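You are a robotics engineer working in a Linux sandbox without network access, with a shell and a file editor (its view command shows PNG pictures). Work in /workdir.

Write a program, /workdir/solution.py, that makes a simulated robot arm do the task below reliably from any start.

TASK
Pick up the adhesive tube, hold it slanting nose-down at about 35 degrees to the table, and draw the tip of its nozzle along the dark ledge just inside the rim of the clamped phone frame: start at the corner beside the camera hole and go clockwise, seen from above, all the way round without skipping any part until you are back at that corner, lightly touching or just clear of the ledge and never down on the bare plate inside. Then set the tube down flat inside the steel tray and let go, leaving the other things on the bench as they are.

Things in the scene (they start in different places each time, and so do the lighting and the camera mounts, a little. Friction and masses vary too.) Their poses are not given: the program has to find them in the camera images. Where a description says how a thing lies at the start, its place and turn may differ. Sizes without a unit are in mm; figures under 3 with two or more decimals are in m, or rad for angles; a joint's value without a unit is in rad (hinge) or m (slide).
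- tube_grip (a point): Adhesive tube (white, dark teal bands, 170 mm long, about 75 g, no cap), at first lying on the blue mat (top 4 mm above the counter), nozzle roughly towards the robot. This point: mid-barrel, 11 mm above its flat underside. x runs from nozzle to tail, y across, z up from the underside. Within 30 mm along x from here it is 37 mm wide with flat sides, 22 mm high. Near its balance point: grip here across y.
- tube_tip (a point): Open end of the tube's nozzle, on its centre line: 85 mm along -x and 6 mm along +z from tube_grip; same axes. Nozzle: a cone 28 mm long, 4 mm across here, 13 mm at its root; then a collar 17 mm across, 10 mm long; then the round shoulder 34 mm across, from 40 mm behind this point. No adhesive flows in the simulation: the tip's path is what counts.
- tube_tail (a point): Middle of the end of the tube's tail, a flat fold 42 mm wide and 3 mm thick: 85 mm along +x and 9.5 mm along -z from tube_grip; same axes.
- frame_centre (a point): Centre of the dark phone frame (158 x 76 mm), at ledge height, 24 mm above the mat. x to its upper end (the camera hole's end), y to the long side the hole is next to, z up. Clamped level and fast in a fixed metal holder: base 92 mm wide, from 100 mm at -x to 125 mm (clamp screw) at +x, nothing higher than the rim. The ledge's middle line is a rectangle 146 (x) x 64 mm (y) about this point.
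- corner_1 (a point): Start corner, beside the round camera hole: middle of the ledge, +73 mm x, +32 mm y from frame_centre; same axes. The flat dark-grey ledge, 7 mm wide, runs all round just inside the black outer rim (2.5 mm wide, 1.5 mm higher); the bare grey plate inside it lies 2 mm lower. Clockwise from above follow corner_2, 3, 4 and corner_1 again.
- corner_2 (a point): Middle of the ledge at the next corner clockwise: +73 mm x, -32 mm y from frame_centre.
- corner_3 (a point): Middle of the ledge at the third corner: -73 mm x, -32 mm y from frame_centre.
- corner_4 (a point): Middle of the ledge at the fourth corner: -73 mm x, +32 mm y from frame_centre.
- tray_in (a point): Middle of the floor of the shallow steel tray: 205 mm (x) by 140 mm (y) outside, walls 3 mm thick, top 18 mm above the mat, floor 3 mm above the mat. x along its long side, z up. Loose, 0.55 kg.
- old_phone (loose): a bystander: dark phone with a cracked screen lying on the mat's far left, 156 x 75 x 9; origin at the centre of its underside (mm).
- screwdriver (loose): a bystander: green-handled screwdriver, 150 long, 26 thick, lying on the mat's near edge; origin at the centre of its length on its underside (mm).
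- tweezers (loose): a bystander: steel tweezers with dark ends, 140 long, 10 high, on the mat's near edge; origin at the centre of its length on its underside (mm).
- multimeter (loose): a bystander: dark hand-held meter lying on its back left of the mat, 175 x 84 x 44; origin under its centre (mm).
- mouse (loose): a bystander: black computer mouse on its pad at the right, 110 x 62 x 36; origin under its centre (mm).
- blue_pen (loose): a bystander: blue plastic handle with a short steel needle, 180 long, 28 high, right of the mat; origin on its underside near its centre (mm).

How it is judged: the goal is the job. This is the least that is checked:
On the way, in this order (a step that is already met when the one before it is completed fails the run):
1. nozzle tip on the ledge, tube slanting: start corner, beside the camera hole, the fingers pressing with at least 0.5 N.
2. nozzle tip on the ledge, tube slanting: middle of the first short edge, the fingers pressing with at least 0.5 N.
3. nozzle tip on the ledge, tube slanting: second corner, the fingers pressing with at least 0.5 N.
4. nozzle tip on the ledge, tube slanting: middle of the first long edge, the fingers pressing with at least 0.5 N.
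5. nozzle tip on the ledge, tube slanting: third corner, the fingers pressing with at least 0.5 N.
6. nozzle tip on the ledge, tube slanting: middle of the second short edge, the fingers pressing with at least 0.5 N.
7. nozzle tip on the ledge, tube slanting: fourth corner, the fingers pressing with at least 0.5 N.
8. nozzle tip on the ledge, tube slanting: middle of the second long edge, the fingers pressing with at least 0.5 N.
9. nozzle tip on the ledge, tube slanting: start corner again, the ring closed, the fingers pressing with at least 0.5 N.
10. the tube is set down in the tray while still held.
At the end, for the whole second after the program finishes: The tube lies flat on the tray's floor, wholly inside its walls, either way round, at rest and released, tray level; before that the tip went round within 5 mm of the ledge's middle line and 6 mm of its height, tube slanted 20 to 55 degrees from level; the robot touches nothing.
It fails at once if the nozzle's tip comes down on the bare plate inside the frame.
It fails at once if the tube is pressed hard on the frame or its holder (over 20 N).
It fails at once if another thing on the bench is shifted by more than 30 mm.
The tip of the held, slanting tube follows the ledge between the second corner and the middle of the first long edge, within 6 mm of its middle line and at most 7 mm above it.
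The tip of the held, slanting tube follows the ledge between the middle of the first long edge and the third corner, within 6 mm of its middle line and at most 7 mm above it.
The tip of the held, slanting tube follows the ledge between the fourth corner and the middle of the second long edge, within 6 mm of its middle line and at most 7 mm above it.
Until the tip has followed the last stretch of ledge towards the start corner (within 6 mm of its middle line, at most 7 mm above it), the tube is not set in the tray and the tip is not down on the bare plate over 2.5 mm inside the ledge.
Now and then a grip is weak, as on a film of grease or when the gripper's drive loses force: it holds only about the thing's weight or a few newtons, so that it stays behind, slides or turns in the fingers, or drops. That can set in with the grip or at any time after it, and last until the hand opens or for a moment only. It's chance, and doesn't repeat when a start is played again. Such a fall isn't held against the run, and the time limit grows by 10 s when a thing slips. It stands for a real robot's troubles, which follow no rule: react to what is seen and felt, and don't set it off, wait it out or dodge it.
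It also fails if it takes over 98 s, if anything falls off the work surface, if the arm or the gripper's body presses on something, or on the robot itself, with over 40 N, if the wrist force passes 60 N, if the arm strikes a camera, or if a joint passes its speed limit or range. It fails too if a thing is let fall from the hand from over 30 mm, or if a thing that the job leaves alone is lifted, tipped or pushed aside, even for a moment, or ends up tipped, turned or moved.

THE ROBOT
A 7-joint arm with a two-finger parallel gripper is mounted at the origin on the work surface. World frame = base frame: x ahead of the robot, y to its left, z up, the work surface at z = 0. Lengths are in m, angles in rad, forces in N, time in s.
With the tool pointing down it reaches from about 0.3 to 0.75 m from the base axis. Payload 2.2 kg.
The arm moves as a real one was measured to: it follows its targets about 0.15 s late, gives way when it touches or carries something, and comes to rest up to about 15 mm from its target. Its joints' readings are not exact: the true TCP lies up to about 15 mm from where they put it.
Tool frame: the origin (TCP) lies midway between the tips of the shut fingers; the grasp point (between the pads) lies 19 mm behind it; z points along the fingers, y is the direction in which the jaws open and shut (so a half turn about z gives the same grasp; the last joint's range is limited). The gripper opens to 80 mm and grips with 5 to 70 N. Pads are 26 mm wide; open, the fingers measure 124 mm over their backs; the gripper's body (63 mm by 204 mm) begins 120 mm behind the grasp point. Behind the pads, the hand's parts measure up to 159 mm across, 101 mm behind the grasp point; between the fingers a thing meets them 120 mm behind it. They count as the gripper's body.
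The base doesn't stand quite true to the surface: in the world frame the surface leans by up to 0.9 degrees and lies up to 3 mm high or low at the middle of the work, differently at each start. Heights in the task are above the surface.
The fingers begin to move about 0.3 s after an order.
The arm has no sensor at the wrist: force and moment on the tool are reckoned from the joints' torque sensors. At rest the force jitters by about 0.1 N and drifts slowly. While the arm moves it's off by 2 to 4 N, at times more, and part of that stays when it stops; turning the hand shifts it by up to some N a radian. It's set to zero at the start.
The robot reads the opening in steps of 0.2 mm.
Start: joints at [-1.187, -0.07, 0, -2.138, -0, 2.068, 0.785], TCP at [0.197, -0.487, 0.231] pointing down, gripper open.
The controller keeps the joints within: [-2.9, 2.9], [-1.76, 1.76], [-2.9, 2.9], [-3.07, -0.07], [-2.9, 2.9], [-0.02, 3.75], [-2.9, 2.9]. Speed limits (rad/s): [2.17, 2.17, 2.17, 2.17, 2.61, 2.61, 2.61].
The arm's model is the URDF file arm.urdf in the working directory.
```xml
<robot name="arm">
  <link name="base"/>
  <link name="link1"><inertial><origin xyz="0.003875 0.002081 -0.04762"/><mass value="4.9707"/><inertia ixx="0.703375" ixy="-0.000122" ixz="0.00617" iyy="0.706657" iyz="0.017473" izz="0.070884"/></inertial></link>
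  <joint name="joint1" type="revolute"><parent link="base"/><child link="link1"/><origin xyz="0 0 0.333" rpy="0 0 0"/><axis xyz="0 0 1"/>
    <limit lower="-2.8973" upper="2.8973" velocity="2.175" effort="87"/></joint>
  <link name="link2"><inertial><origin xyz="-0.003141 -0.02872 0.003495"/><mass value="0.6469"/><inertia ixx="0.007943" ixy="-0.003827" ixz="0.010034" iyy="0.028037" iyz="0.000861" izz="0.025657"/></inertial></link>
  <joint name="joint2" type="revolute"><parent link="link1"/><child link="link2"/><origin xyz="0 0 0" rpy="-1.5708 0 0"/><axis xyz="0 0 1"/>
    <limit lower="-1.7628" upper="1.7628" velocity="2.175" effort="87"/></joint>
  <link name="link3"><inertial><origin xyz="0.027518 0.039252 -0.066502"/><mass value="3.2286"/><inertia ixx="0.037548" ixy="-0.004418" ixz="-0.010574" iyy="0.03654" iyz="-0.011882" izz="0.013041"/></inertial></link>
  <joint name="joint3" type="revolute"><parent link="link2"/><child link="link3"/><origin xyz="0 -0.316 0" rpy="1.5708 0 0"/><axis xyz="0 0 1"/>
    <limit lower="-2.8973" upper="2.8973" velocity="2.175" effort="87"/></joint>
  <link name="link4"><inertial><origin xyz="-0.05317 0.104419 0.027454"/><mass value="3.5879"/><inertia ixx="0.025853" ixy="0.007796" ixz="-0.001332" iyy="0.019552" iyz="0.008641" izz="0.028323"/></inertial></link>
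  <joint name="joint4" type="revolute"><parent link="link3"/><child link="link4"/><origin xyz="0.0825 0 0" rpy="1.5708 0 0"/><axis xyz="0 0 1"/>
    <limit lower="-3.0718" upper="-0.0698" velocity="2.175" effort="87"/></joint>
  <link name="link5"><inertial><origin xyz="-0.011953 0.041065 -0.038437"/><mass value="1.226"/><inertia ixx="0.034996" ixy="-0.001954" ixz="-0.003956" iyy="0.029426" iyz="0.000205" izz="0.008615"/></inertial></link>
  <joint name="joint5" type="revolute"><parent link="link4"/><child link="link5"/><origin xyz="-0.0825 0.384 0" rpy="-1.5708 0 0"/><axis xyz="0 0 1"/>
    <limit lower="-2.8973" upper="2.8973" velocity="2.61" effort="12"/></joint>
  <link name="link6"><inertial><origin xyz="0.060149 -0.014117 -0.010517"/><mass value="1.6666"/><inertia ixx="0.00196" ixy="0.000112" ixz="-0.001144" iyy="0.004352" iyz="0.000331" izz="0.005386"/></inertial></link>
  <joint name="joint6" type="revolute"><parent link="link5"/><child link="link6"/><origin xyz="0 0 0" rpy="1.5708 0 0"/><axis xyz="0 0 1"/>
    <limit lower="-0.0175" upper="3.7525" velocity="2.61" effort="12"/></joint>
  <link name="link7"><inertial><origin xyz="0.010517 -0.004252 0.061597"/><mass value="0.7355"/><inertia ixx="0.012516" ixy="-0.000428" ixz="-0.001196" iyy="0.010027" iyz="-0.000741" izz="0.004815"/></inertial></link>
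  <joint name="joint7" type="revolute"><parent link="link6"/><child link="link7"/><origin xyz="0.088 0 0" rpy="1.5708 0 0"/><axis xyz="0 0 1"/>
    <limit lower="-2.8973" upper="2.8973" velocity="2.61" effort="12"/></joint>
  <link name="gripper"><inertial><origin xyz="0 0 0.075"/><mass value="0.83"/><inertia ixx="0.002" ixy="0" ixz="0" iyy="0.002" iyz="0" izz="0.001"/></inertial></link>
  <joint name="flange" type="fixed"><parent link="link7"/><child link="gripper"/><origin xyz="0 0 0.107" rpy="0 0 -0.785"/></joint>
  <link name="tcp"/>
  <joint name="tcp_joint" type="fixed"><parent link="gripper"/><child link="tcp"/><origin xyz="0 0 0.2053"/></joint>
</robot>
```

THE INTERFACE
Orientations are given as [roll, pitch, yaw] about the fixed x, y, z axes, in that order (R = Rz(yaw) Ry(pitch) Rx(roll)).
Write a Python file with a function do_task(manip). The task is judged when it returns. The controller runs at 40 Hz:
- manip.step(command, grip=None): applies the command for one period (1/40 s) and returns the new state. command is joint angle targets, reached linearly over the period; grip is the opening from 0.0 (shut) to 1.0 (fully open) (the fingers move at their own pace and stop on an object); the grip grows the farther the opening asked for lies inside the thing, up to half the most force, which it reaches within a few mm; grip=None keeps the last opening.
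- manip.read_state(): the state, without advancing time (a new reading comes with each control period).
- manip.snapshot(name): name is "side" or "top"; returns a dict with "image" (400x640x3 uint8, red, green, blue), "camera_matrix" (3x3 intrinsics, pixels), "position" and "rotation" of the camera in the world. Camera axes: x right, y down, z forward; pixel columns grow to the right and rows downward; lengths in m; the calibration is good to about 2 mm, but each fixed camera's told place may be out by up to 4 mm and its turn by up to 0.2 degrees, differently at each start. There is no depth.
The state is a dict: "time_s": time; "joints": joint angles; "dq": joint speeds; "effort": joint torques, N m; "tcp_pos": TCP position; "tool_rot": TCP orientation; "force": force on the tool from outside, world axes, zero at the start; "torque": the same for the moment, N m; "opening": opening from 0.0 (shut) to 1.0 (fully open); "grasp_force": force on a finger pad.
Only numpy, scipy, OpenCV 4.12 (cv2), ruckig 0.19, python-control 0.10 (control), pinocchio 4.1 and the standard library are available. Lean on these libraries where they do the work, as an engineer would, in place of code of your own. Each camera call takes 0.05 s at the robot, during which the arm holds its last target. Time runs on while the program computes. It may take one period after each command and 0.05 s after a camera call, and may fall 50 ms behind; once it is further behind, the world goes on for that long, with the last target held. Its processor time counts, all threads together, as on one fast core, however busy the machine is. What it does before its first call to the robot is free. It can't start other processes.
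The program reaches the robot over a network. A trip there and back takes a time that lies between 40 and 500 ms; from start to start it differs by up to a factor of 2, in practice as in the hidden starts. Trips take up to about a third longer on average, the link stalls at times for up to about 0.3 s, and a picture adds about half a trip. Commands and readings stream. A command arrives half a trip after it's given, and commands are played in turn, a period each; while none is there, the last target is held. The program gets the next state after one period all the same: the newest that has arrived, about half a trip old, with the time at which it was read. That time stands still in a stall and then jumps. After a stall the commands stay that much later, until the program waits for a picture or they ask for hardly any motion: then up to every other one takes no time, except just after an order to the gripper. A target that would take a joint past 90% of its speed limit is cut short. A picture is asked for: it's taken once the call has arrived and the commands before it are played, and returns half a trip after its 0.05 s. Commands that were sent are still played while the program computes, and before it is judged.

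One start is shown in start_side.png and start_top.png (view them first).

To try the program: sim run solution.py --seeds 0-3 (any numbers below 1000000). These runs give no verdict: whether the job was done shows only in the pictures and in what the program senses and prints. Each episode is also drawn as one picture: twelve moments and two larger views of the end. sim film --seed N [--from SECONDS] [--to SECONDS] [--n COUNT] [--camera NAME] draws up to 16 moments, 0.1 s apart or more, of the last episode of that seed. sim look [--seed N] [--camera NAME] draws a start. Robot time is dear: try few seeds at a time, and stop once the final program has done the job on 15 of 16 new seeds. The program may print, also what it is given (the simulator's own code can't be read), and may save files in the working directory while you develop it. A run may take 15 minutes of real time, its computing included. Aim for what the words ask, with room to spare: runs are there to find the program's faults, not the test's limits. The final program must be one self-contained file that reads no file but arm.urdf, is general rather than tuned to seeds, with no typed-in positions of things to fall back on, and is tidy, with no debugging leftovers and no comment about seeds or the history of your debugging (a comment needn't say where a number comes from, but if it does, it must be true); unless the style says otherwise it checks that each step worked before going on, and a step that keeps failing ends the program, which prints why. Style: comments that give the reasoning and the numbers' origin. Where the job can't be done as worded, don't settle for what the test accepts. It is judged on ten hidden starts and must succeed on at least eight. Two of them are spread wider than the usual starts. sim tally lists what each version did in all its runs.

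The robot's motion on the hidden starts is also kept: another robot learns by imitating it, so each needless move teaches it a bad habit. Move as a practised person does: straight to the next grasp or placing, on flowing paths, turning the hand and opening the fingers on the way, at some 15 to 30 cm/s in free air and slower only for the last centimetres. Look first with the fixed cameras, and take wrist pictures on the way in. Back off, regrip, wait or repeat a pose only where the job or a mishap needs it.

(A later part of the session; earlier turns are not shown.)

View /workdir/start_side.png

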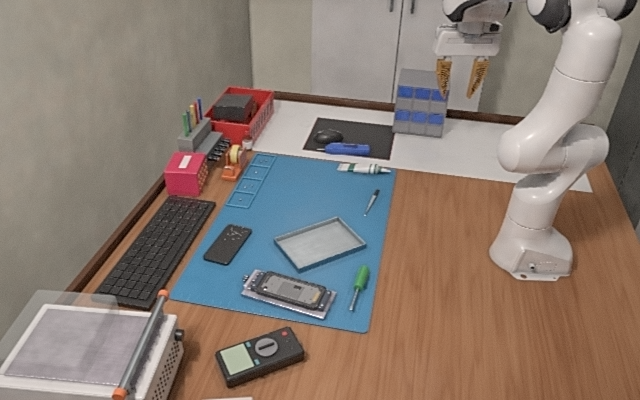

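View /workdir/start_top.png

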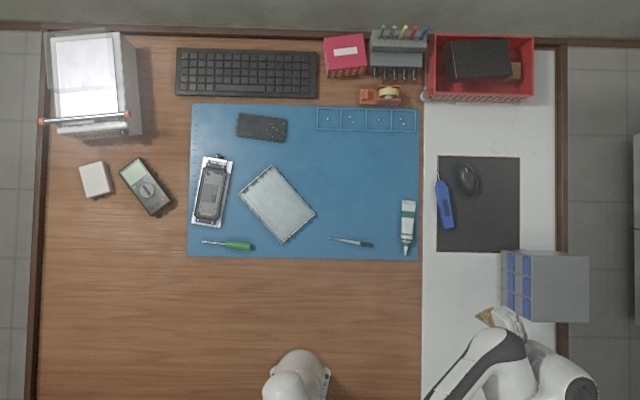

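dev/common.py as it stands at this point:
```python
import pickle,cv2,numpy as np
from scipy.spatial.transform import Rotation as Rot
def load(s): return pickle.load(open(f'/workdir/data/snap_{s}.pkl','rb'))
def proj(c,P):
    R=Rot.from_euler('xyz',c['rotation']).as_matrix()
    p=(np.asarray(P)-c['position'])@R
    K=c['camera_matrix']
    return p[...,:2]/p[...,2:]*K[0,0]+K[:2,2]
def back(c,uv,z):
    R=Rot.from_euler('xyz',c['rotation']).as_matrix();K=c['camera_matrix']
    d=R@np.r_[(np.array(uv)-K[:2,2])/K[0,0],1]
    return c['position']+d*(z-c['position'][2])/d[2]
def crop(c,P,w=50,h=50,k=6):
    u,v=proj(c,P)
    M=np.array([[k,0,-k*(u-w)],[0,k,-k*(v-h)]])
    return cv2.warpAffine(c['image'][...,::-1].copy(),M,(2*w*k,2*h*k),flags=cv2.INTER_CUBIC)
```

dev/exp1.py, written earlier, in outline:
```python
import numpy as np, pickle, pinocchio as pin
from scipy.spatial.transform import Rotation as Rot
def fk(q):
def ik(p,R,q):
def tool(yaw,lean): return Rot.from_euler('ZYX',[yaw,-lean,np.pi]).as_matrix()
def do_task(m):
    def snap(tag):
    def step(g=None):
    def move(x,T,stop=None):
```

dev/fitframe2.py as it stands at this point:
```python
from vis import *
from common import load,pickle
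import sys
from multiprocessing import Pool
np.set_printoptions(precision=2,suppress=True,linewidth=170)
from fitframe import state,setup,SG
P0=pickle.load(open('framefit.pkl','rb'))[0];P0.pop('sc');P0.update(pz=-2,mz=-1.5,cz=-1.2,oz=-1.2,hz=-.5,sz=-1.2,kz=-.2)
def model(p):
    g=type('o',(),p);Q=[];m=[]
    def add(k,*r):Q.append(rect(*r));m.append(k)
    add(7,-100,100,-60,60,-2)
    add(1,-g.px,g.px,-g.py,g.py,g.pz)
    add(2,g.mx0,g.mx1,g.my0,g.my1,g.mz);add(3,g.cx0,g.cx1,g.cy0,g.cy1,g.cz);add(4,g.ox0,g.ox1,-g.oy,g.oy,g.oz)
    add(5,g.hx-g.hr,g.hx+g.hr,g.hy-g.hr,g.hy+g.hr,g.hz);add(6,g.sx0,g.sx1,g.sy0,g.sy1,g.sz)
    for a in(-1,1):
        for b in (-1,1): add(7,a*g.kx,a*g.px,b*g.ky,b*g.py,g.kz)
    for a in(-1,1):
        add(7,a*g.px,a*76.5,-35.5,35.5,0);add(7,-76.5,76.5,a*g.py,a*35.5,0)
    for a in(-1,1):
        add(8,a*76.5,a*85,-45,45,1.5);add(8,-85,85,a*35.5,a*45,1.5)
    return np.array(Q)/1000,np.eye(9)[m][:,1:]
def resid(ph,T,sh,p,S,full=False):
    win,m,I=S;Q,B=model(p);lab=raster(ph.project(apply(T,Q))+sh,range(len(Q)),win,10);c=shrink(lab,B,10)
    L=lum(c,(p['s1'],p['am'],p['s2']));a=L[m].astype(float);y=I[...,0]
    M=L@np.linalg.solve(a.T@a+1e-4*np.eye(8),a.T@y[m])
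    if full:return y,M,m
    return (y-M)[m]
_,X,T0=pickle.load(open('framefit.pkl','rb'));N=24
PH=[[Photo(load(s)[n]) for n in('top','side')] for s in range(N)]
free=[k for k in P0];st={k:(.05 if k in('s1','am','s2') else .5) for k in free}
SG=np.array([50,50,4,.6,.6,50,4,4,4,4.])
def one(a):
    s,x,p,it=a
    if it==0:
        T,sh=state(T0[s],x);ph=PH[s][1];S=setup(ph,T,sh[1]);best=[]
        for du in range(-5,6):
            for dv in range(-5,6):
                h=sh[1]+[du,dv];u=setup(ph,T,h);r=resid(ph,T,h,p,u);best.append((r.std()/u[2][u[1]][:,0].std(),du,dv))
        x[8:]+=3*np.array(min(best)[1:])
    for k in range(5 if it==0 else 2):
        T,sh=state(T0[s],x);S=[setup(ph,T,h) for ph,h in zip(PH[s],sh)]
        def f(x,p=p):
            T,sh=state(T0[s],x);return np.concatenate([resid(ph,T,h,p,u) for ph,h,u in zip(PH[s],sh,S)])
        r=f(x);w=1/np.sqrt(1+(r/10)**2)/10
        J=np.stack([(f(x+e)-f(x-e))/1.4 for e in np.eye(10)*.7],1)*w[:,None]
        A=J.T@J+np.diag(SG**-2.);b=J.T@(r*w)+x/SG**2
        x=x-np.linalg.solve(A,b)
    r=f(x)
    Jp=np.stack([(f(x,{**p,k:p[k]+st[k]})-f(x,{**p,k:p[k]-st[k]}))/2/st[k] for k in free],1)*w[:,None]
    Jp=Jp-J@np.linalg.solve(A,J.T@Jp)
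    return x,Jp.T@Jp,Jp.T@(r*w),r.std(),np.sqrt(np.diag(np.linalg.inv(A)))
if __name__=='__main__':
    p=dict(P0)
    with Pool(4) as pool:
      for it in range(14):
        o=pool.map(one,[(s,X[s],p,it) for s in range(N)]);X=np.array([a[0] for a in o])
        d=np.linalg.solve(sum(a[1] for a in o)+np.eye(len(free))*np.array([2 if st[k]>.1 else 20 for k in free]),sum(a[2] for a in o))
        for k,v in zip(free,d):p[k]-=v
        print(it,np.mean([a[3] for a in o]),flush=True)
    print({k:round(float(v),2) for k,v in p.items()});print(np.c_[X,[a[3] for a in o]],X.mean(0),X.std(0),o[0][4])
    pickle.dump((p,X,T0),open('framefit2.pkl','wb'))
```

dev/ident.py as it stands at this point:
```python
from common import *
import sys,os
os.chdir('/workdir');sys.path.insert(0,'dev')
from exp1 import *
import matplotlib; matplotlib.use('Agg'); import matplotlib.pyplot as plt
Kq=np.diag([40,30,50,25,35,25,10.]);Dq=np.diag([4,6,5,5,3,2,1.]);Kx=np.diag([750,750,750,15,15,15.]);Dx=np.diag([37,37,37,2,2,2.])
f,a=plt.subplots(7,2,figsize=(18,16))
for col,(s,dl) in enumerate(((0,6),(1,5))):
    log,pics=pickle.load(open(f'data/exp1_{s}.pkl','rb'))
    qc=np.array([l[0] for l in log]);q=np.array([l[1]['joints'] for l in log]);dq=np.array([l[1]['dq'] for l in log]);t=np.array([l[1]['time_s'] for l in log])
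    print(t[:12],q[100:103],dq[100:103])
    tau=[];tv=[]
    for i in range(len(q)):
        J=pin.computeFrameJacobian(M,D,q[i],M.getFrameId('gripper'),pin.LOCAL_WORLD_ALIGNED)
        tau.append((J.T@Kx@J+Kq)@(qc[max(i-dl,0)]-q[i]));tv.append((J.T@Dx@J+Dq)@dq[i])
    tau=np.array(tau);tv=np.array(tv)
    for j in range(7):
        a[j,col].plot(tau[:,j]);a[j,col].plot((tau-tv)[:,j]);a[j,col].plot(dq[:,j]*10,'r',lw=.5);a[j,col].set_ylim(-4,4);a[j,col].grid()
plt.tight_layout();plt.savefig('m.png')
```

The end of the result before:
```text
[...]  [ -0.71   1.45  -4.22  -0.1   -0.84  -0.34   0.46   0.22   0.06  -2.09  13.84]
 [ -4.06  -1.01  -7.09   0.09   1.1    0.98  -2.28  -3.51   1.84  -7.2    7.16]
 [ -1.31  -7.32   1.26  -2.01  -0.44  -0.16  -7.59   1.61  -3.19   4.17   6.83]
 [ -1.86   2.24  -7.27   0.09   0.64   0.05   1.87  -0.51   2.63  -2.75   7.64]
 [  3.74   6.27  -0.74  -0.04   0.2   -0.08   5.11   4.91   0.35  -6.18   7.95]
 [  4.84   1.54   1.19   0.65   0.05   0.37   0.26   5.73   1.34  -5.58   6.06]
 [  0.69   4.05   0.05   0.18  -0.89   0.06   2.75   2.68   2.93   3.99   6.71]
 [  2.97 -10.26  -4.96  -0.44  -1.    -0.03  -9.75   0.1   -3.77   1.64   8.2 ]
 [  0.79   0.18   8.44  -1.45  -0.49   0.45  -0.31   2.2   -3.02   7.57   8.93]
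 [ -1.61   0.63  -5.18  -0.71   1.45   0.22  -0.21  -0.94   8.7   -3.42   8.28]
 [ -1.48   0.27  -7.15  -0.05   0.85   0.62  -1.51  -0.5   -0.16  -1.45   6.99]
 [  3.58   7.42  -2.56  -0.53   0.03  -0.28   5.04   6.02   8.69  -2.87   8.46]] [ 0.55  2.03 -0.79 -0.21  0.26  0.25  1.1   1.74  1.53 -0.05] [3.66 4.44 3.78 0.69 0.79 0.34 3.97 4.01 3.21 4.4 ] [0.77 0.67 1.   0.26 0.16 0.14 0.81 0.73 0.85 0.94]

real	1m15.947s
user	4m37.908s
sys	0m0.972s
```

```bash
cd /workdir/dev; cat > st2.py <<'E'
from fitframe2 import *
p,X,T0=pickle.load(open('framefit2.pkl','rb'))
import matplotlib; matplotlib.use('Agg'); import matplotlib.pyplot as plt
f,a=plt.subplots(2,2,figsize=(18,11))
xs,ys=np.meshgrid(np.arange(-130,130,.25),np.arange(-65,65,.25));P=np.dstack([xs,ys,0*xs])/1000
for k in (0,1):
    A=[]
    for s in range(N):
        T,sh=state(T0[s],X[s])
        if T[1,3]<.1 or s==12:continue
        uv=(PH[s][k].project(apply(T,P))+sh[k]).astype(np.float32);im=cv2.remap(PH[s][k].rgb,uv[...,0],uv[...,1],cv2.INTER_CUBIC);A.append(im/im[200:300,300:400].mean()*.6)
    A=np.mean(A,0);a[0,k].imshow(np.clip(A,0,1),origin='lower',extent=(-130,130,-65,65));a[1,k].plot(ys[:,0],A[:,300:390].mean((1,2)));a[1,k].plot(ys[:,0],A[:,540:600].mean((1,2)));a[1,k].set_xticks(range(-60,61,5));a[1,k].grid()
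plt.tight_layout();plt.savefig('../m.png')
E
python3 st2.py
```

View /workdir/m.png

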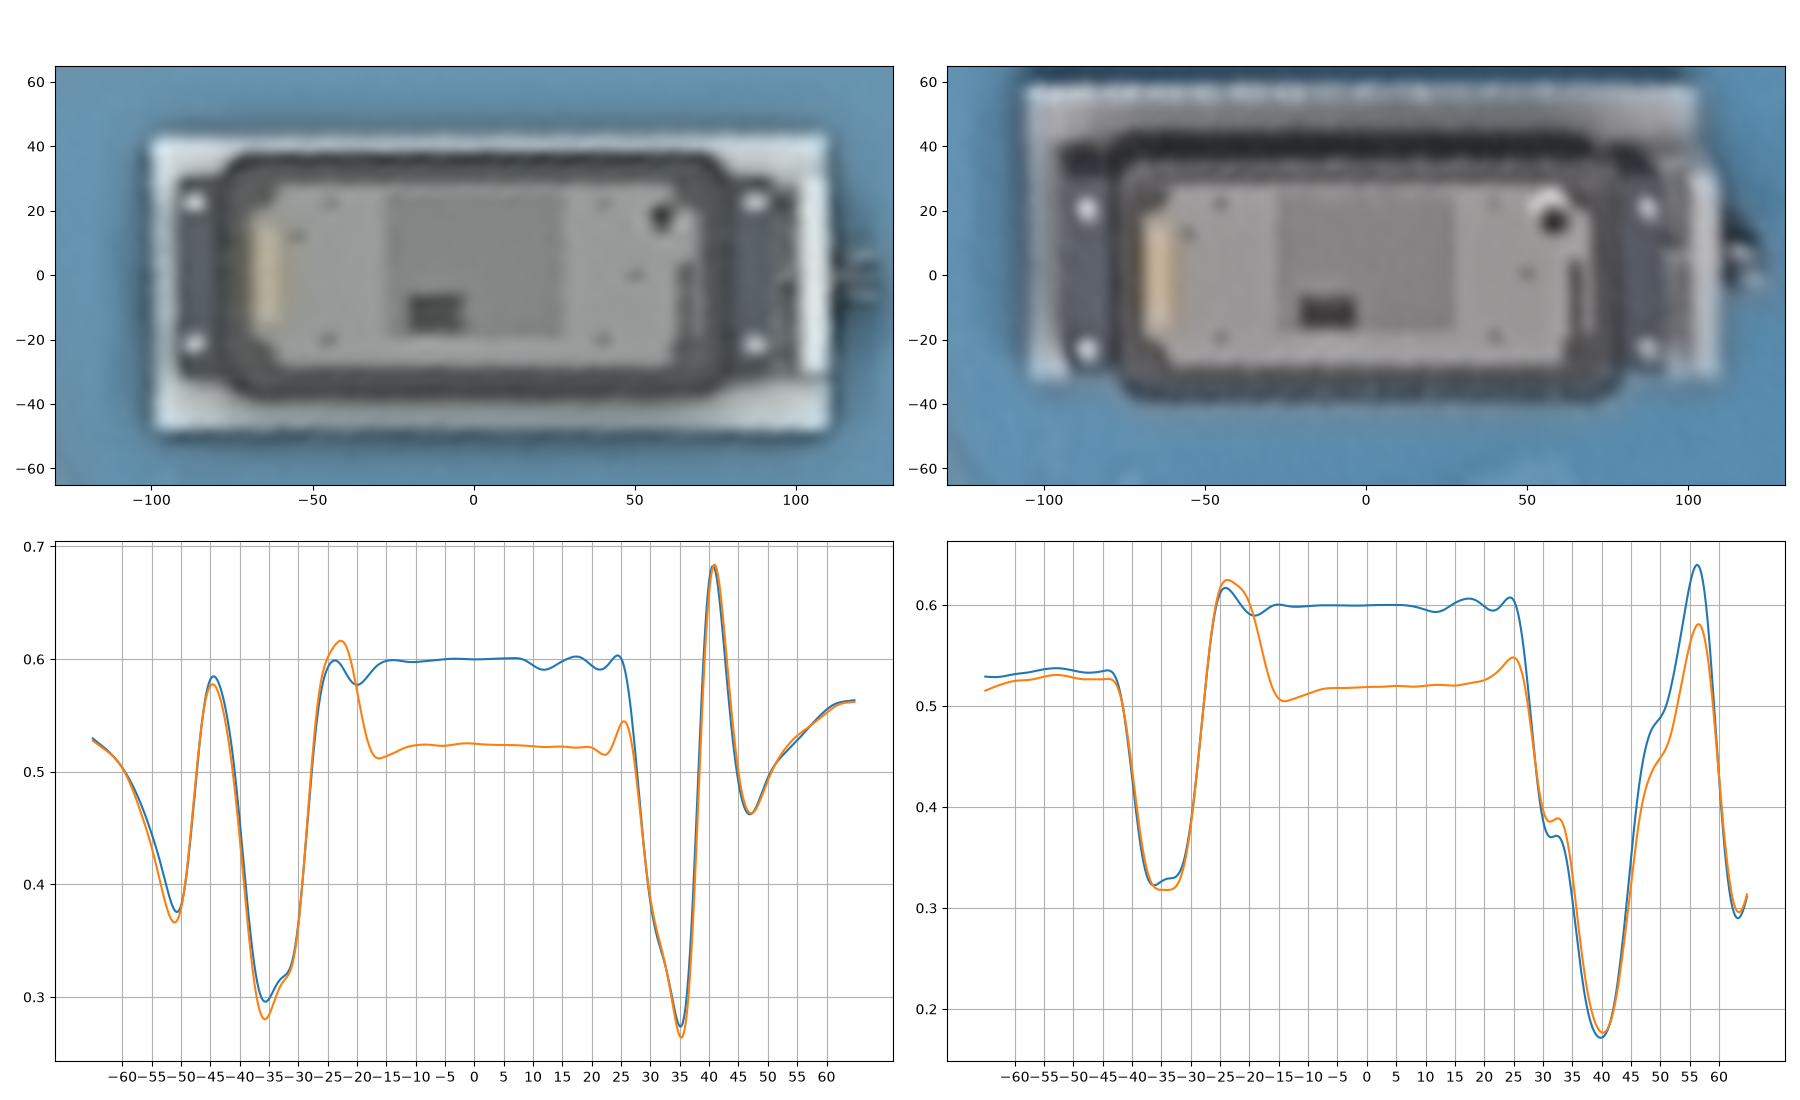

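```bash
cd /workdir/dev; cat > v2.py <<'E'
import cv2
import numpy as np
import pinocchio as pin
MM=1e-3

def rigid(position=(0, 0, 0), rpy=(0, 0, 0)):
    T = np.eye(4)
    T[:3, :3] = pin.rpy.rpyToMatrix(*map(float, rpy))
    T[:3, 3] = position
    return T

def nudged(T, twist):
    return T @ pin.exp6(np.asarray(twist, float)).homogeneous

def twist_between(A, B):
    return pin.log6(np.linalg.inv(A) @ B).vector

def apply(T, points):
    return np.asarray(points) @ T[:3, :3].T + T[:3, 3]

def blur(image, sigma):
    return cv2.GaussianBlur(image, (0, 0), sigma).reshape(image.shape)

def lens(image):
    soft = blur(image, 0.6)
    return 1.45 * soft - 0.45 * blur(soft, 1.4)

class Photo:
    def __init__(self, shot, shift=(0, 0)):
        self.rgb = shot["image"].astype(np.float32)
        self.grey = cv2.cvtColor(self.rgb, cv2.COLOR_RGB2GRAY)
        self.R = rigid(rpy=shot["rotation"])[:3, :3]
        self.eye = np.array(shot["position"])
        self.focal = shot["camera_matrix"][0, 0]
        self.centre = shot["camera_matrix"][:2, 2] + shift

    def project(self, points):
        p = (points - self.eye) @ self.R
        return p[..., :2] / p[..., 2:] * self.focal + self.centre

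    def rays(self, pixels):
        xy = (pixels - self.centre) / self.focal
        return np.concatenate([xy, np.ones_like(xy[..., :1])], -1) @ self.R.T

    def window(self, points, margin):
        uv = self.project(points).reshape(-1, 2)
        size = np.array(self.grey.shape[::-1])
        u0, v0 = np.clip(uv.min(0) - margin, 0, size - 2).astype(int)
        u1, v1 = np.clip(uv.max(0) + margin + 1, (u0 + 2, v0 + 2), size).astype(int)
        return np.s_[v0:v1, u0:u1]

def paint(photo, window, quads, order, table, fine=5):
    rows, cols = window
    h, w = rows.stop - rows.start, cols.stop - cols.start
    corners = (photo.project(quads) - (cols.start, rows.start) + 0.5) * fine - 0.5
    corners = np.rint(corners * 16).astype(np.int32)
    label = np.zeros((h * fine, w * fine), np.uint16)
    for i in order:
        cv2.fillConvexPoly(label, corners[i], int(i) + 1, cv2.LINE_8, 4)
    covered = np.flatnonzero(label)
    v, u = np.divmod(covered, w * fine)
    from scipy.sparse import coo_matrix
    share = coo_matrix((np.full(len(u), fine ** -2.0, np.float32), (v // fine * w + u // fine, label.ravel()[covered] - 1)), (h * w, len(quads)))
    return (share @ table.astype(np.float32)).reshape(h, w, -1)

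TP=dict(xn=-57,xc=-47,xs=-41,b1=-39,b1e=-35,b2=-22.5,b2e=-18.5,b3=32,b3e=50,rn=6.5,rc=8.5,rt=2,rs=9,
  w0=17,w1=17.5,w2=18.5,w3=20,w4=21,w5=21,h0=34,h1=28,h2=22,h3=14,h4=5,h5=3,e=1.,bot=-11,zt=6,xt=85)
class Tube:
    def __init__(s,p=TP,n=16):
        g=type('o',(),p)
        kx=[-41,-20,5,40,72,85];W=[p['w%d'%i] for i in range(6)];H=[p['h%d'%i] for i in range(6)]
        rings=[(-85,0,0,g.zt,1),(-85,g.rt,g.rt,g.zt,1),(g.xn,g.rn,g.rn,g.zt,1),(g.xn,g.rc,g.rc,g.zt,1),(g.xc,g.rc,g.rc,g.zt,1),(g.xc,g.rs,g.rs,g.zt,1)]
        for x in (g.xs,g.b1,g.b1e,g.b2,g.b2e,5,g.b3,g.b3e,72,g.xt):
            h=np.interp(x,kx,H)/2;rings.append((x,np.interp(x,kx,W),h,np.interp(x,[-41,-20],[g.zt-H[0]/2,g.bot])+h,np.interp(x,[-41,-10],[1,g.e])))
        zone=[0,0,1,1,2,2,3,4,3,4,5,6,7,8,8]
        a=(np.arange(n)+.5)*2*np.pi/n
        f=lambda c,e:np.sign(c)*np.abs(c)**e
        V=np.array([np.c_[np.full(n,x),w*f(np.cos(a),e)/np.cos(np.pi/n)**e,z+h*f(np.sin(a),e)/np.cos(np.pi/n)**e] for x,w,h,z,e in rings])*MM
        Vn=np.roll(V,-1,1)
        s.quads=np.stack([V[:-1],Vn[:-1],Vn[1:],V[1:]],2).reshape(-1,4,3)
        N=np.cross(s.quads[:,2]-s.quads[:,0],s.quads[:,3]-s.quads[:,1]);s.normal=N/np.linalg.norm(N,axis=1)[:,None]
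        s.mid=s.quads.mean(1);z=np.repeat(zone,n);s.white=~np.isin(z,(1,4,7))
        s.table=np.c_[np.ones(len(z)),s.white,np.eye(9)[z],s.normal*np.where(s.white,1,.45)[:,None]]
        s.ridge=np.r_[1e-3,1e-3,np.full(9,.1),np.full(3,.3)]
    def order(s,eye):
        d=eye-s.mid;i=np.flatnonzero((d*s.normal).sum(1)>0)
        return i[np.argsort(-np.abs(d[i,0]),kind='stable')]
    def plane(s,eye): return eye*(0,1,1)

def compare(photo,shape,T,window,ref,usable,full=False,W=None):
    eye=apply(np.linalg.inv(T),photo.eye)
    raw=paint(photo,window,apply(T,shape.quads),shape.order(eye),shape.table)
    L=lens(raw);alpha=L[...,0];I=photo.grey[window]
    near=cv2.dilate(raw[...,0],np.ones((3,3)))>.05
    free=(~near&usable).astype(np.float32)
    B=ref[window]*(blur(free*I,1.5)+.02*blur(free*I,5)+1e-4)/(blur(free*ref[window],1.5)+.02*blur(free*ref[window],5)+1e-4)
    m=(cv2.dilate(near.astype(np.uint8),np.ones((3,3)))>0)&usable
    if W is not None:m=W[0]
    y=(I-(1-alpha)*B)[m];A=L[m].astype(float);w=np.ones(len(y))
    for _ in range(3):
        c=np.linalg.solve(A.T@(A*w[:,None])+np.diag(shape.ridge),A.T@(w*y));r=y-A@c
        sg=max(1.5*np.median(np.abs(r)),3);w=1/(1+(r/(2.5*sg))**2)
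    if W is not None:return r
    F=(L@c).astype(np.float32);k=np.array([[1,-8,0,8,-1]],np.float32)/12
    g=np.stack([(cv2.filter2D(F,-1,kk)-B*cv2.filter2D(alpha,-1,kk))[m] for kk in (k,k.T)],1)
    v,u=np.nonzero(m);rays=photo.rays(np.c_[u+window[1].start,v+window[0].start])@T[:3,:3]
    n=shape.plane(eye);depth=-(eye@n)/(rays@n);P=eye+rays*depth[:,None]
    Rc=T[:3,:3].T@photo.R
    xy=(np.c_[u+window[1].start,v+window[0].start]-photo.centre)/photo.focal
    push=(np.c_[g,-(g*xy).sum(1)]*(photo.focal/depth)[:,None])@Rc.T
    J=-np.c_[push,np.cross(P,push),g]
    s=np.sqrt(w)/sg
    if full:return I,F+(1-alpha)*B,m,c,s,r,J,sg
    return J*s[:,None],r*s
E
cat > fittube.py <<'E'
from v2 import *
from common import load,pickle
import os,sys
from multiprocessing import Pool
os.chdir('/workdir');sys.path.insert(0,'dev')
from exp1 import fk
cv2.setNumThreads(1)
np.set_printoptions(precision=2,suppress=True,linewidth=170)
ps=pickle.load(open('dev/tube_ps.pkl','rb'))
def hull(ph,P,shape,grow):
    m=np.zeros(shape,np.uint8);cv2.fillConvexPoly(m,cv2.convexHull(np.rint(ph.project(P)).astype(np.int32)),1)
    return cv2.dilate(m,np.ones((2*grow+1,)*2))>0
def usable(ph,H):
    r,g,b=cv2.split(ph.rgb);m=cv2.dilate(((r-b)/(r+g+b+30)>.1).astype(np.uint8),np.ones((3,3)))>0
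    m|=hull(ph,apply(H,np.array([(x,y,z) for x in(-34,34) for y in(-104,104) for z in(-130,-300)])*MM),m.shape,2)
    for s in(-1,1):
        m|=hull(ph,apply(H,np.array([(x,s*y,z) for x in(-14,14) for y,z in((18,0),(25,0),(18,-125),(58,-125))])*MM),m.shape,1)
    return ~m
CASES=[]
one_=np.ones((400,640),np.float32)
for s in range(24):
    d=load(s);CASES.append(dict(ph=[Photo(d[n]) for n in('top','side')],ref=[one_,one_],us=[one_>0]*2,T0=nudged(rigid([*ps[s][:2],.015],[0,0,ps[s][2]]),[-.0017,0,0,0,0,0]),sg=np.r_[.02,.02,.004,.01,.01,.2,np.full(4,1.5)]))
for s in (0,1):
    log,pics=pickle.load(open(f'data/exp1_{s}.pkl','rb'))
    for p in pics[5:]:
        t,R=fk(p[3]['joints']);H=np.eye(4);H[:3,:3]=R;H[:3,3]=t;ph=[Photo(p[1]),Photo(p[2])]
        CASES.append(dict(ph=ph,ref=[Photo(pics[0][k]).grey for k in(1,2)],us=[usable(a,H) for a in ph],T0=H@rigid([.012,0,-.010],[np.pi,0,0]),sg=np.r_[.02,.02,.02,.015,.05,.05,np.full(4,1.5)]))
def views(c,x):
    import copy
    for k in(0,1):
        ph=copy.copy(c['ph'][k]);ph.centre=ph.centre+x[6+2*k:8+2*k];yield k,ph
def one(a):
    i,x,p,it,calib=a;c=CASES[i];tube=Tube(p)
    if it==0:
        for k,ph in views(c,x):
            T=nudged(c['T0'],x[:6]);win=ph.window(apply(T,tube.quads),3);big=ph.window(apply(T,tube.quads),10)
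            L=paint(ph,win,apply(T,tube.quads),tube.order(apply(np.linalg.inv(T),ph.eye)),tube.table)
            r=cv2.matchTemplate(ph.rgb[big][...,0].copy(),L[...,1].copy(),cv2.TM_CCOEFF_NORMED,mask=(c['us'][k][win]&(blur(L[...,0],1)>.05)).astype(np.uint8))
            x[6+2*k:8+2*k]+=np.array(cv2.minMaxLoc(r)[3])-7
    for n in range(10 if it==0 else 3):
        T=nudged(c['T0'],x[:6]);Js=[];rs=[];S=[]
        for k,ph in views(c,x):
            win=ph.window(apply(T,tube.quads),6);o=compare(ph,tube,T,win,c['ref'][k],c['us'][k][win],True);S.append((k,ph,win,o))
            J=np.zeros((len(o[5]),10));J[:,:6]=o[6][:,:6];J[:,6+2*k:8+2*k]=o[6][:,6:];Js.append(J*o[4][:,None]/2);rs.append(o[5]*o[4]/2)
        J=np.vstack(Js);r=np.concatenate(rs);A=J.T@J+np.diag(c['sg']**-2.)
        xo=x;x=x+.8*np.linalg.solve(A,J.T@r-x/c['sg']**2)
    if not calib:return x,[a[3] for a in S]
    def f(p):
        t=Tube(p);return np.concatenate([compare(ph,t,T,win,c['ref'][k],c['us'][k][win],W=(o[2],))*o[4]/2 for k,ph,win,o in S])
    Jp=np.stack([(f({**p,k:p[k]+st[k]})-f({**p,k:p[k]-st[k]}))/2/st[k] for k in free],1)
    Jp=Jp-J@np.linalg.solve(A,J.T@Jp);wt=1 if i<24 else 2
    return x,wt*Jp.T@Jp,wt*Jp.T@r,[a[3][7] for a in S]
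free=[k for k in TP if k not in('xn','zt','rt','bot')];st={k:.1 if k=='e' else .6 for k in free}
if __name__=='__main__':
    p=dict(TP);N=len(CASES);X=np.zeros((N,10))
    with Pool(4) as pool:
      for it in range(12):
        o=pool.map(one,[(s,X[s],p,it,True) for s in range(N)]);X=np.array([a[0] for a in o])
        pr=np.array([100 if k=='e' else .5 for k in free])
        d=np.linalg.solve(sum(a[1] for a in o)+np.diag(pr),sum(a[2] for a in o)+pr*[p[k]-TP[k] for k in free])
        for k,v in zip(free,d):p[k]-=v*(it>0)
        print(it,np.mean([a[3] for a in o],0),flush=True)
    print({k:round(float(v),2) for k,v in p.items()});print(np.c_[X[:,:3]*1000,np.degrees(X[:,3:6]),X[:,6:],[a[3] for a in o]])
    pickle.dump((p,X),open('dev/tubefit.pkl','wb'))
    rows=[]
    for s in (0,3,24,26,28,29,31):
        row=[]
        for I,M,m,*_ in one((s,X[s],p,1,False))[1]:
            for im in (I*1.2,M*1.2,128+(I-M)*2*m-60*~m):
                c=np.zeros((70,84));im=im[:70,:84];c[:im.shape[0],:im.shape[1]]=im;row.append(c)
        rows.append(np.hstack(row))
    cv2.imwrite('m.png',cv2.resize(np.clip(np.vstack(rows),0,255).astype(np.uint8),None,fx=3.4,fy=3.4,interpolation=0))
E
export OMP_NUM_THREADS=1 OPENBLAS_NUM_THREADS=1; time python3 fittube.py
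```

View /workdir/m.png

```text
0 [7.55 8.41]
1 [7.54 8.4 ]
2 [6.08 7.3 ]
3 [5.63 7.13]
4 [5.42 7.16]
5 [5.36 7.17]
6 [5.32 7.15]
7 [5.32 7.18]
8 [5.31 7.19]
9 [5.3  7.18]
10 [5.31 7.21]
11 [5.32 7.19]
{'xn': -57.0, 'xc': -46.62, 'xs': -39.31, 'b1': -38.73, 'b1e': -34.24, 'b2': -22.35, 'b2e': -19.11, 'b3': 31.43, 'b3e': 51.06, 'rn': 6.14, 'rc': 5.69, 'rt': 2.0, 'rs': 8.78, 'w0': 16.05, 'w1': 16.88, 'w2': 17.68, 'w3': 19.68, 'w4': 21.85, 'w5': 20.95, 'h0': 32.66, 'h1': 27.73, 'h2': 21.23, 'h3': 13.29, 'h4': 2.78, 'h5': 3.23, 'e': 0.59, 'bot': -11.0, 'zt': 6.0, 'xt': 85.05}
[[  1.28  -4.61   0.76   0.57   0.49   0.68  -1.37  -0.29   1.67   1.31   4.43   7.83]
 [  0.75  -6.43  -7.59  -0.     0.49  -0.1   -1.47   0.68   0.2   -2.7    5.43   6.51]
 [  3.69  -0.77   1.42   0.91   0.13   1.19  -0.53   0.83   0.05   1.46   5.16   6.77]
 [  0.75   1.46  -0.81  -0.05  -1.07   0.36   0.81   0.03   0.3   -0.83   5.99   8.36]
 [  0.33   2.17   0.5   -0.05   0.81   1.43   0.51   0.37  -0.62   0.63   5.13   5.91]
 [  4.33  -4.98  -7.51   0.1    0.3   -0.61  -1.18   1.05   0.17  -0.22   5.55   7.32]
 [  4.24   4.2    0.79   0.01   0.11  -0.63   2.11   0.33   0.27  -1.57   4.54   6.59]
 [  1.5    2.3   -0.25  -0.01  -0.55   0.8    0.79   0.63  -0.58  -1.32   6.72   8.84]
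 [  1.17  -4.05  -1.13  -0.14   0.27  -0.91  -1.33   0.13   1.09  -0.61   5.57   6.65]
 [ -0.36  -1.96  -4.64   0.1    0.71   0.71  -0.5   -0.18   0.68   1.96   5.69   7.47]
 [  0.24  -2.28  -5.76   0.19   0.79   0.38  -0.56  -0.09   0.3   -0.06   4.58   6.13]
 [  4.03  -5.9   -4.37   0.03  -0.48  -0.96  -0.93   1.57  -1.39  -0.49   5.66   7.53]
 [  1.23   0.82  -1.18  -0.08  -0.07   0.1    0.25   0.52  -0.5   -1.05   5.15   8.79]
 [  0.99   2.36  -2.78  -0.07   0.31   0.31   1.12  -0.32   1.58  -1.94   4.98   7.56]
 [  2.56  -1.7   -0.46  -0.02  -0.27   0.49  -0.74   0.91  -0.47  -0.49   5.22   7.07]
 [  0.54   0.24  -9.28   0.01  -0.53  -0.91   0.56  -0.16   1.02  -0.75   4.52   8.34]
 [  3.32   1.08   0.59   0.01   0.13   0.4    0.52   1.15  -1.07  -1.44   4.71   7.55]
 [  2.9   -7.59  -8.17   0.01  -0.74  -0.21  -1.66   1.11  -0.63  -3.57   4.95   7.19]
 [  2.21   3.35  -5.96  -0.03  -0.9   -0.36   1.8    0.07   0.24  -1.31   5.67   7.4 ]
 [  1.31  -3.6   -3.81   0.04  -0.79   0.13  -1.16   0.84  -0.33  -1.99   5.1    7.72]
 [  2.68   1.27   3.46   0.27  -0.5   -0.38  -0.14   1.12  -0.5    0.16   6.05   8.22]
 [ -3.    -2.55   0.79  -0.     0.37  -0.98  -0.41  -1.13   1.43  -0.6    5.22   9.67]
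 [ -0.06  -1.26  -0.51   0.21   0.22   0.06  -0.13   0.13   0.4    0.69   4.88   6.89]
 [ -2.01   1.    -5.59  -0.    -0.02   1.28  -0.03  -0.69   0.33  -1.3    5.06   8.04]
 [ -8.93   4.05  -0.51   1.04  -0.43  -2.08   1.83  -2.01   1.21   0.36   6.46   6.78]
 [ -4.43   1.15   0.68   0.56  -0.39  -2.11   0.79  -1.01   1.64   2.2    5.78   5.98]
 [ -2.9    4.29   2.52   0.25  -0.71  -2.09   2.17  -1.33   1.54   1.44   4.88   6.34]
 [ -2.66   2.49   3.34   1.15  -0.85  -1.81   2.11  -1.33   1.62   2.3    4.41   6.24]
 [ -7.43   3.31   1.42   0.89  -0.23  -2.19   1.7   -1.85   1.19   1.3    5.95   6.86]
 [-13.19   7.59  -5.01   0.39   0.32  -5.27  -0.67  -0.14  -0.06  -1.33   5.67   5.98]
 [-11.52   9.82  -3.67   0.06   0.15  -5.53  -0.34   0.14   0.19  -1.02   5.31   5.44]
 [-10.08  11.57  -2.95   0.3   -0.46  -6.17  -0.16  -0.2    0.1   -1.53   5.01   6.57]
 [ -6.22  11.52   2.07   0.41  -0.99  -5.37  -0.07   0.02   0.16  -0.01   5.69   7.68]
 [-13.61   8.78  -5.12  -0.13   0.25  -5.41  -0.41  -0.26  -0.17  -1.67   5.61   6.35]]

real	0m34.546s
user	2m0.534s
sys	0m0.891s
```

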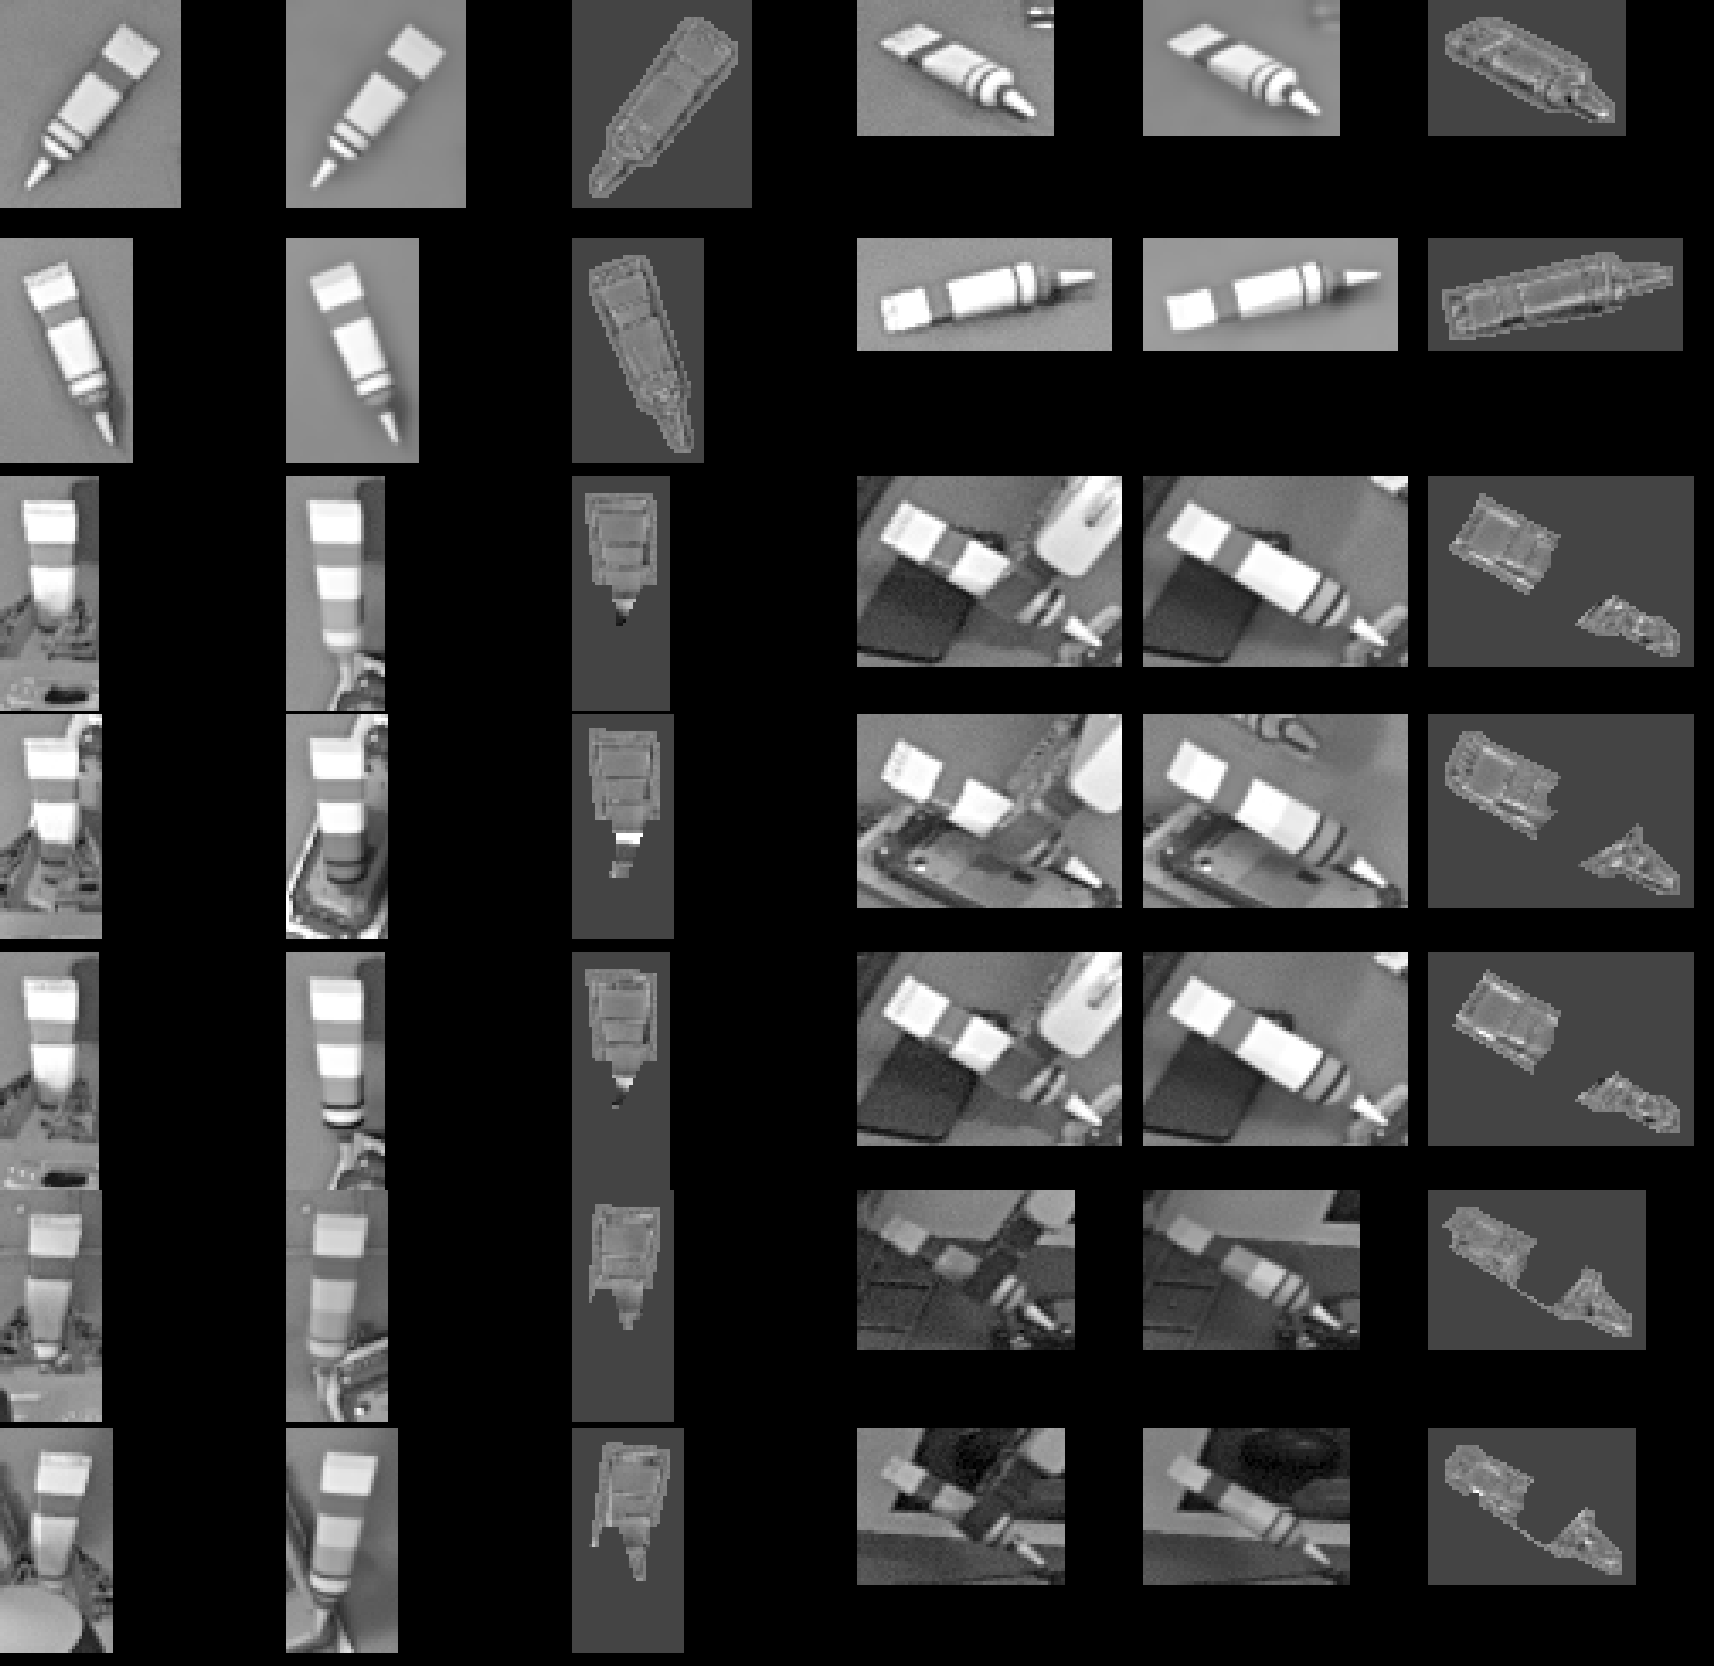

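```bash
cd /workdir/dev; cat > ov.py <<'E'
from v2 import *
from common import load,pickle,crop
import os,sys
os.chdir('/workdir');sys.path.insert(0,'dev')
from exp1 import fk
rows=[]
for s in (0,1):
    log,pics=pickle.load(open(f'data/exp1_{s}.pkl','rb'));row=[]
    for i,k in((3,1),(5,1),(3,2),(6,2)):
        p=pics[i];t,R=fk(p[3]['joints']);H=np.eye(4);H[:3,:3]=R;H[:3,3]=t;ph=Photo(p[k])
        c=apply(H,[0,0,-.06]);im=crop(p[k],c,55,55,4);o=ph.project(c)-55
        def line(P,col):cv2.polylines(im,[np.rint((ph.project(apply(H,np.array(P)*MM))-o)*4).astype(np.int32)],True,col,1,cv2.LINE_AA)
        line([(31,-102,-139),(31,102,-139),(-31,102,-139),(-31,-102,-139)],(0,0,255))
        line([(31,-102,-139),(31,102,-139),(31,102,-200),(31,-102,-200)],(0,0,255))
        line([(85,0,0),(-85,0,-14)],(0,255,255))
        for sg in(-1,1):
            for x in(-13,13):line([(x,sg*y,z) for y,z in((18,0),(25,0),(58,-125),(18,-125))],(0,255,0))
        row.append(im)
    rows.append(np.hstack(row))
cv2.imwrite('m.png',np.vstack(rows))
E
python3 ov.py
```

View /workdir/m.png

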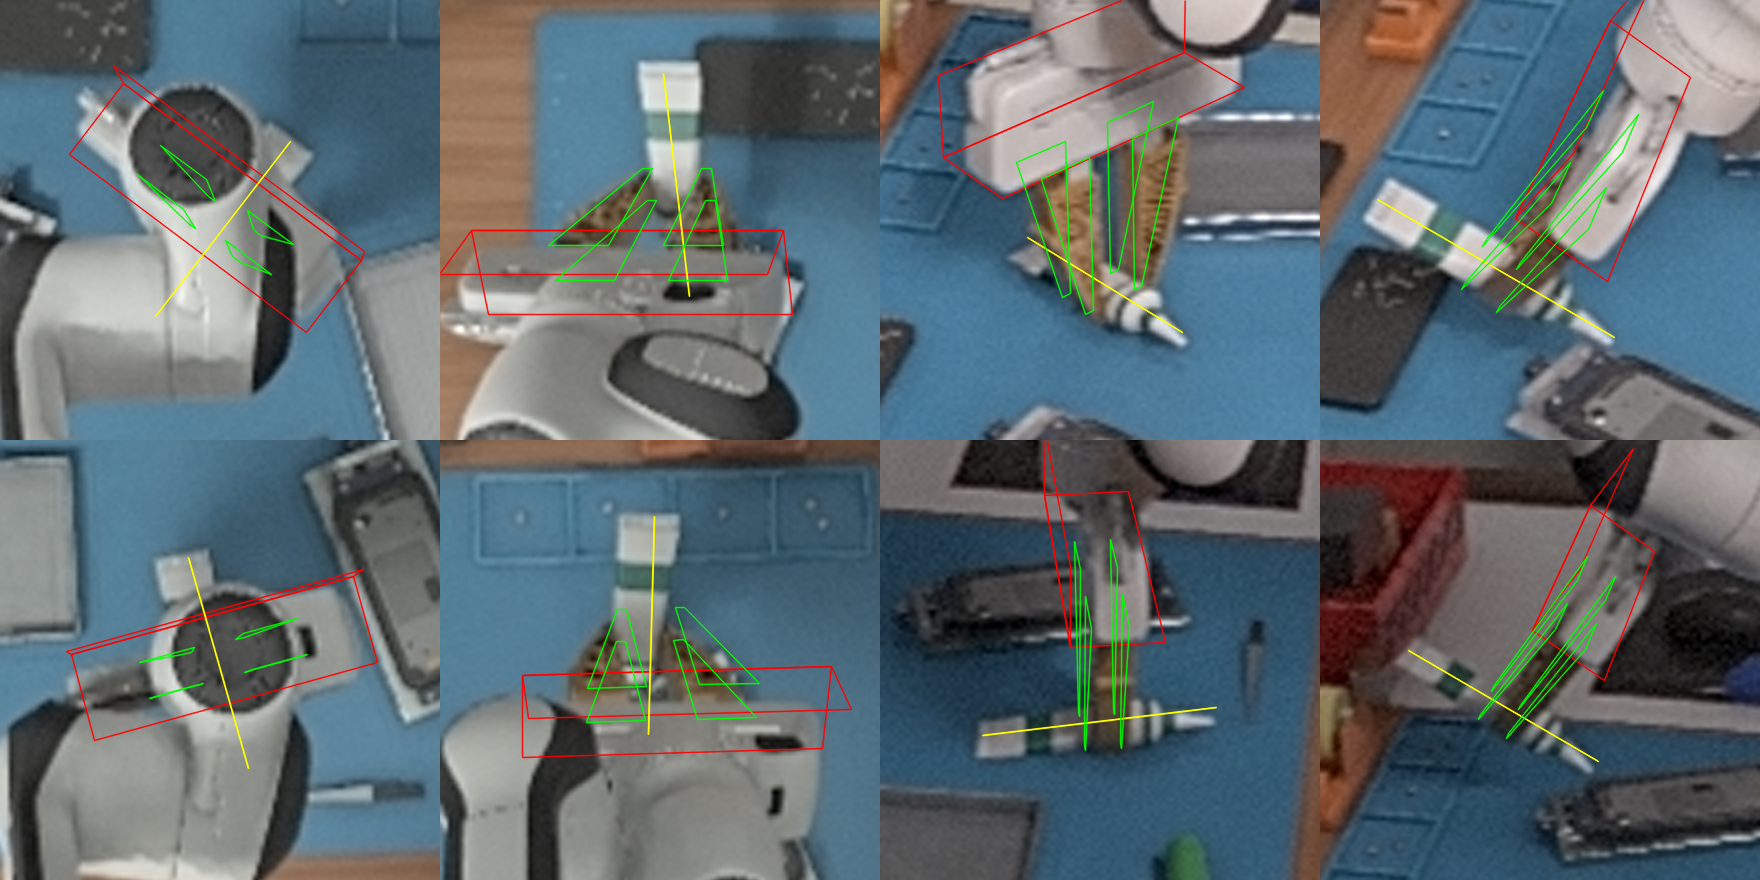

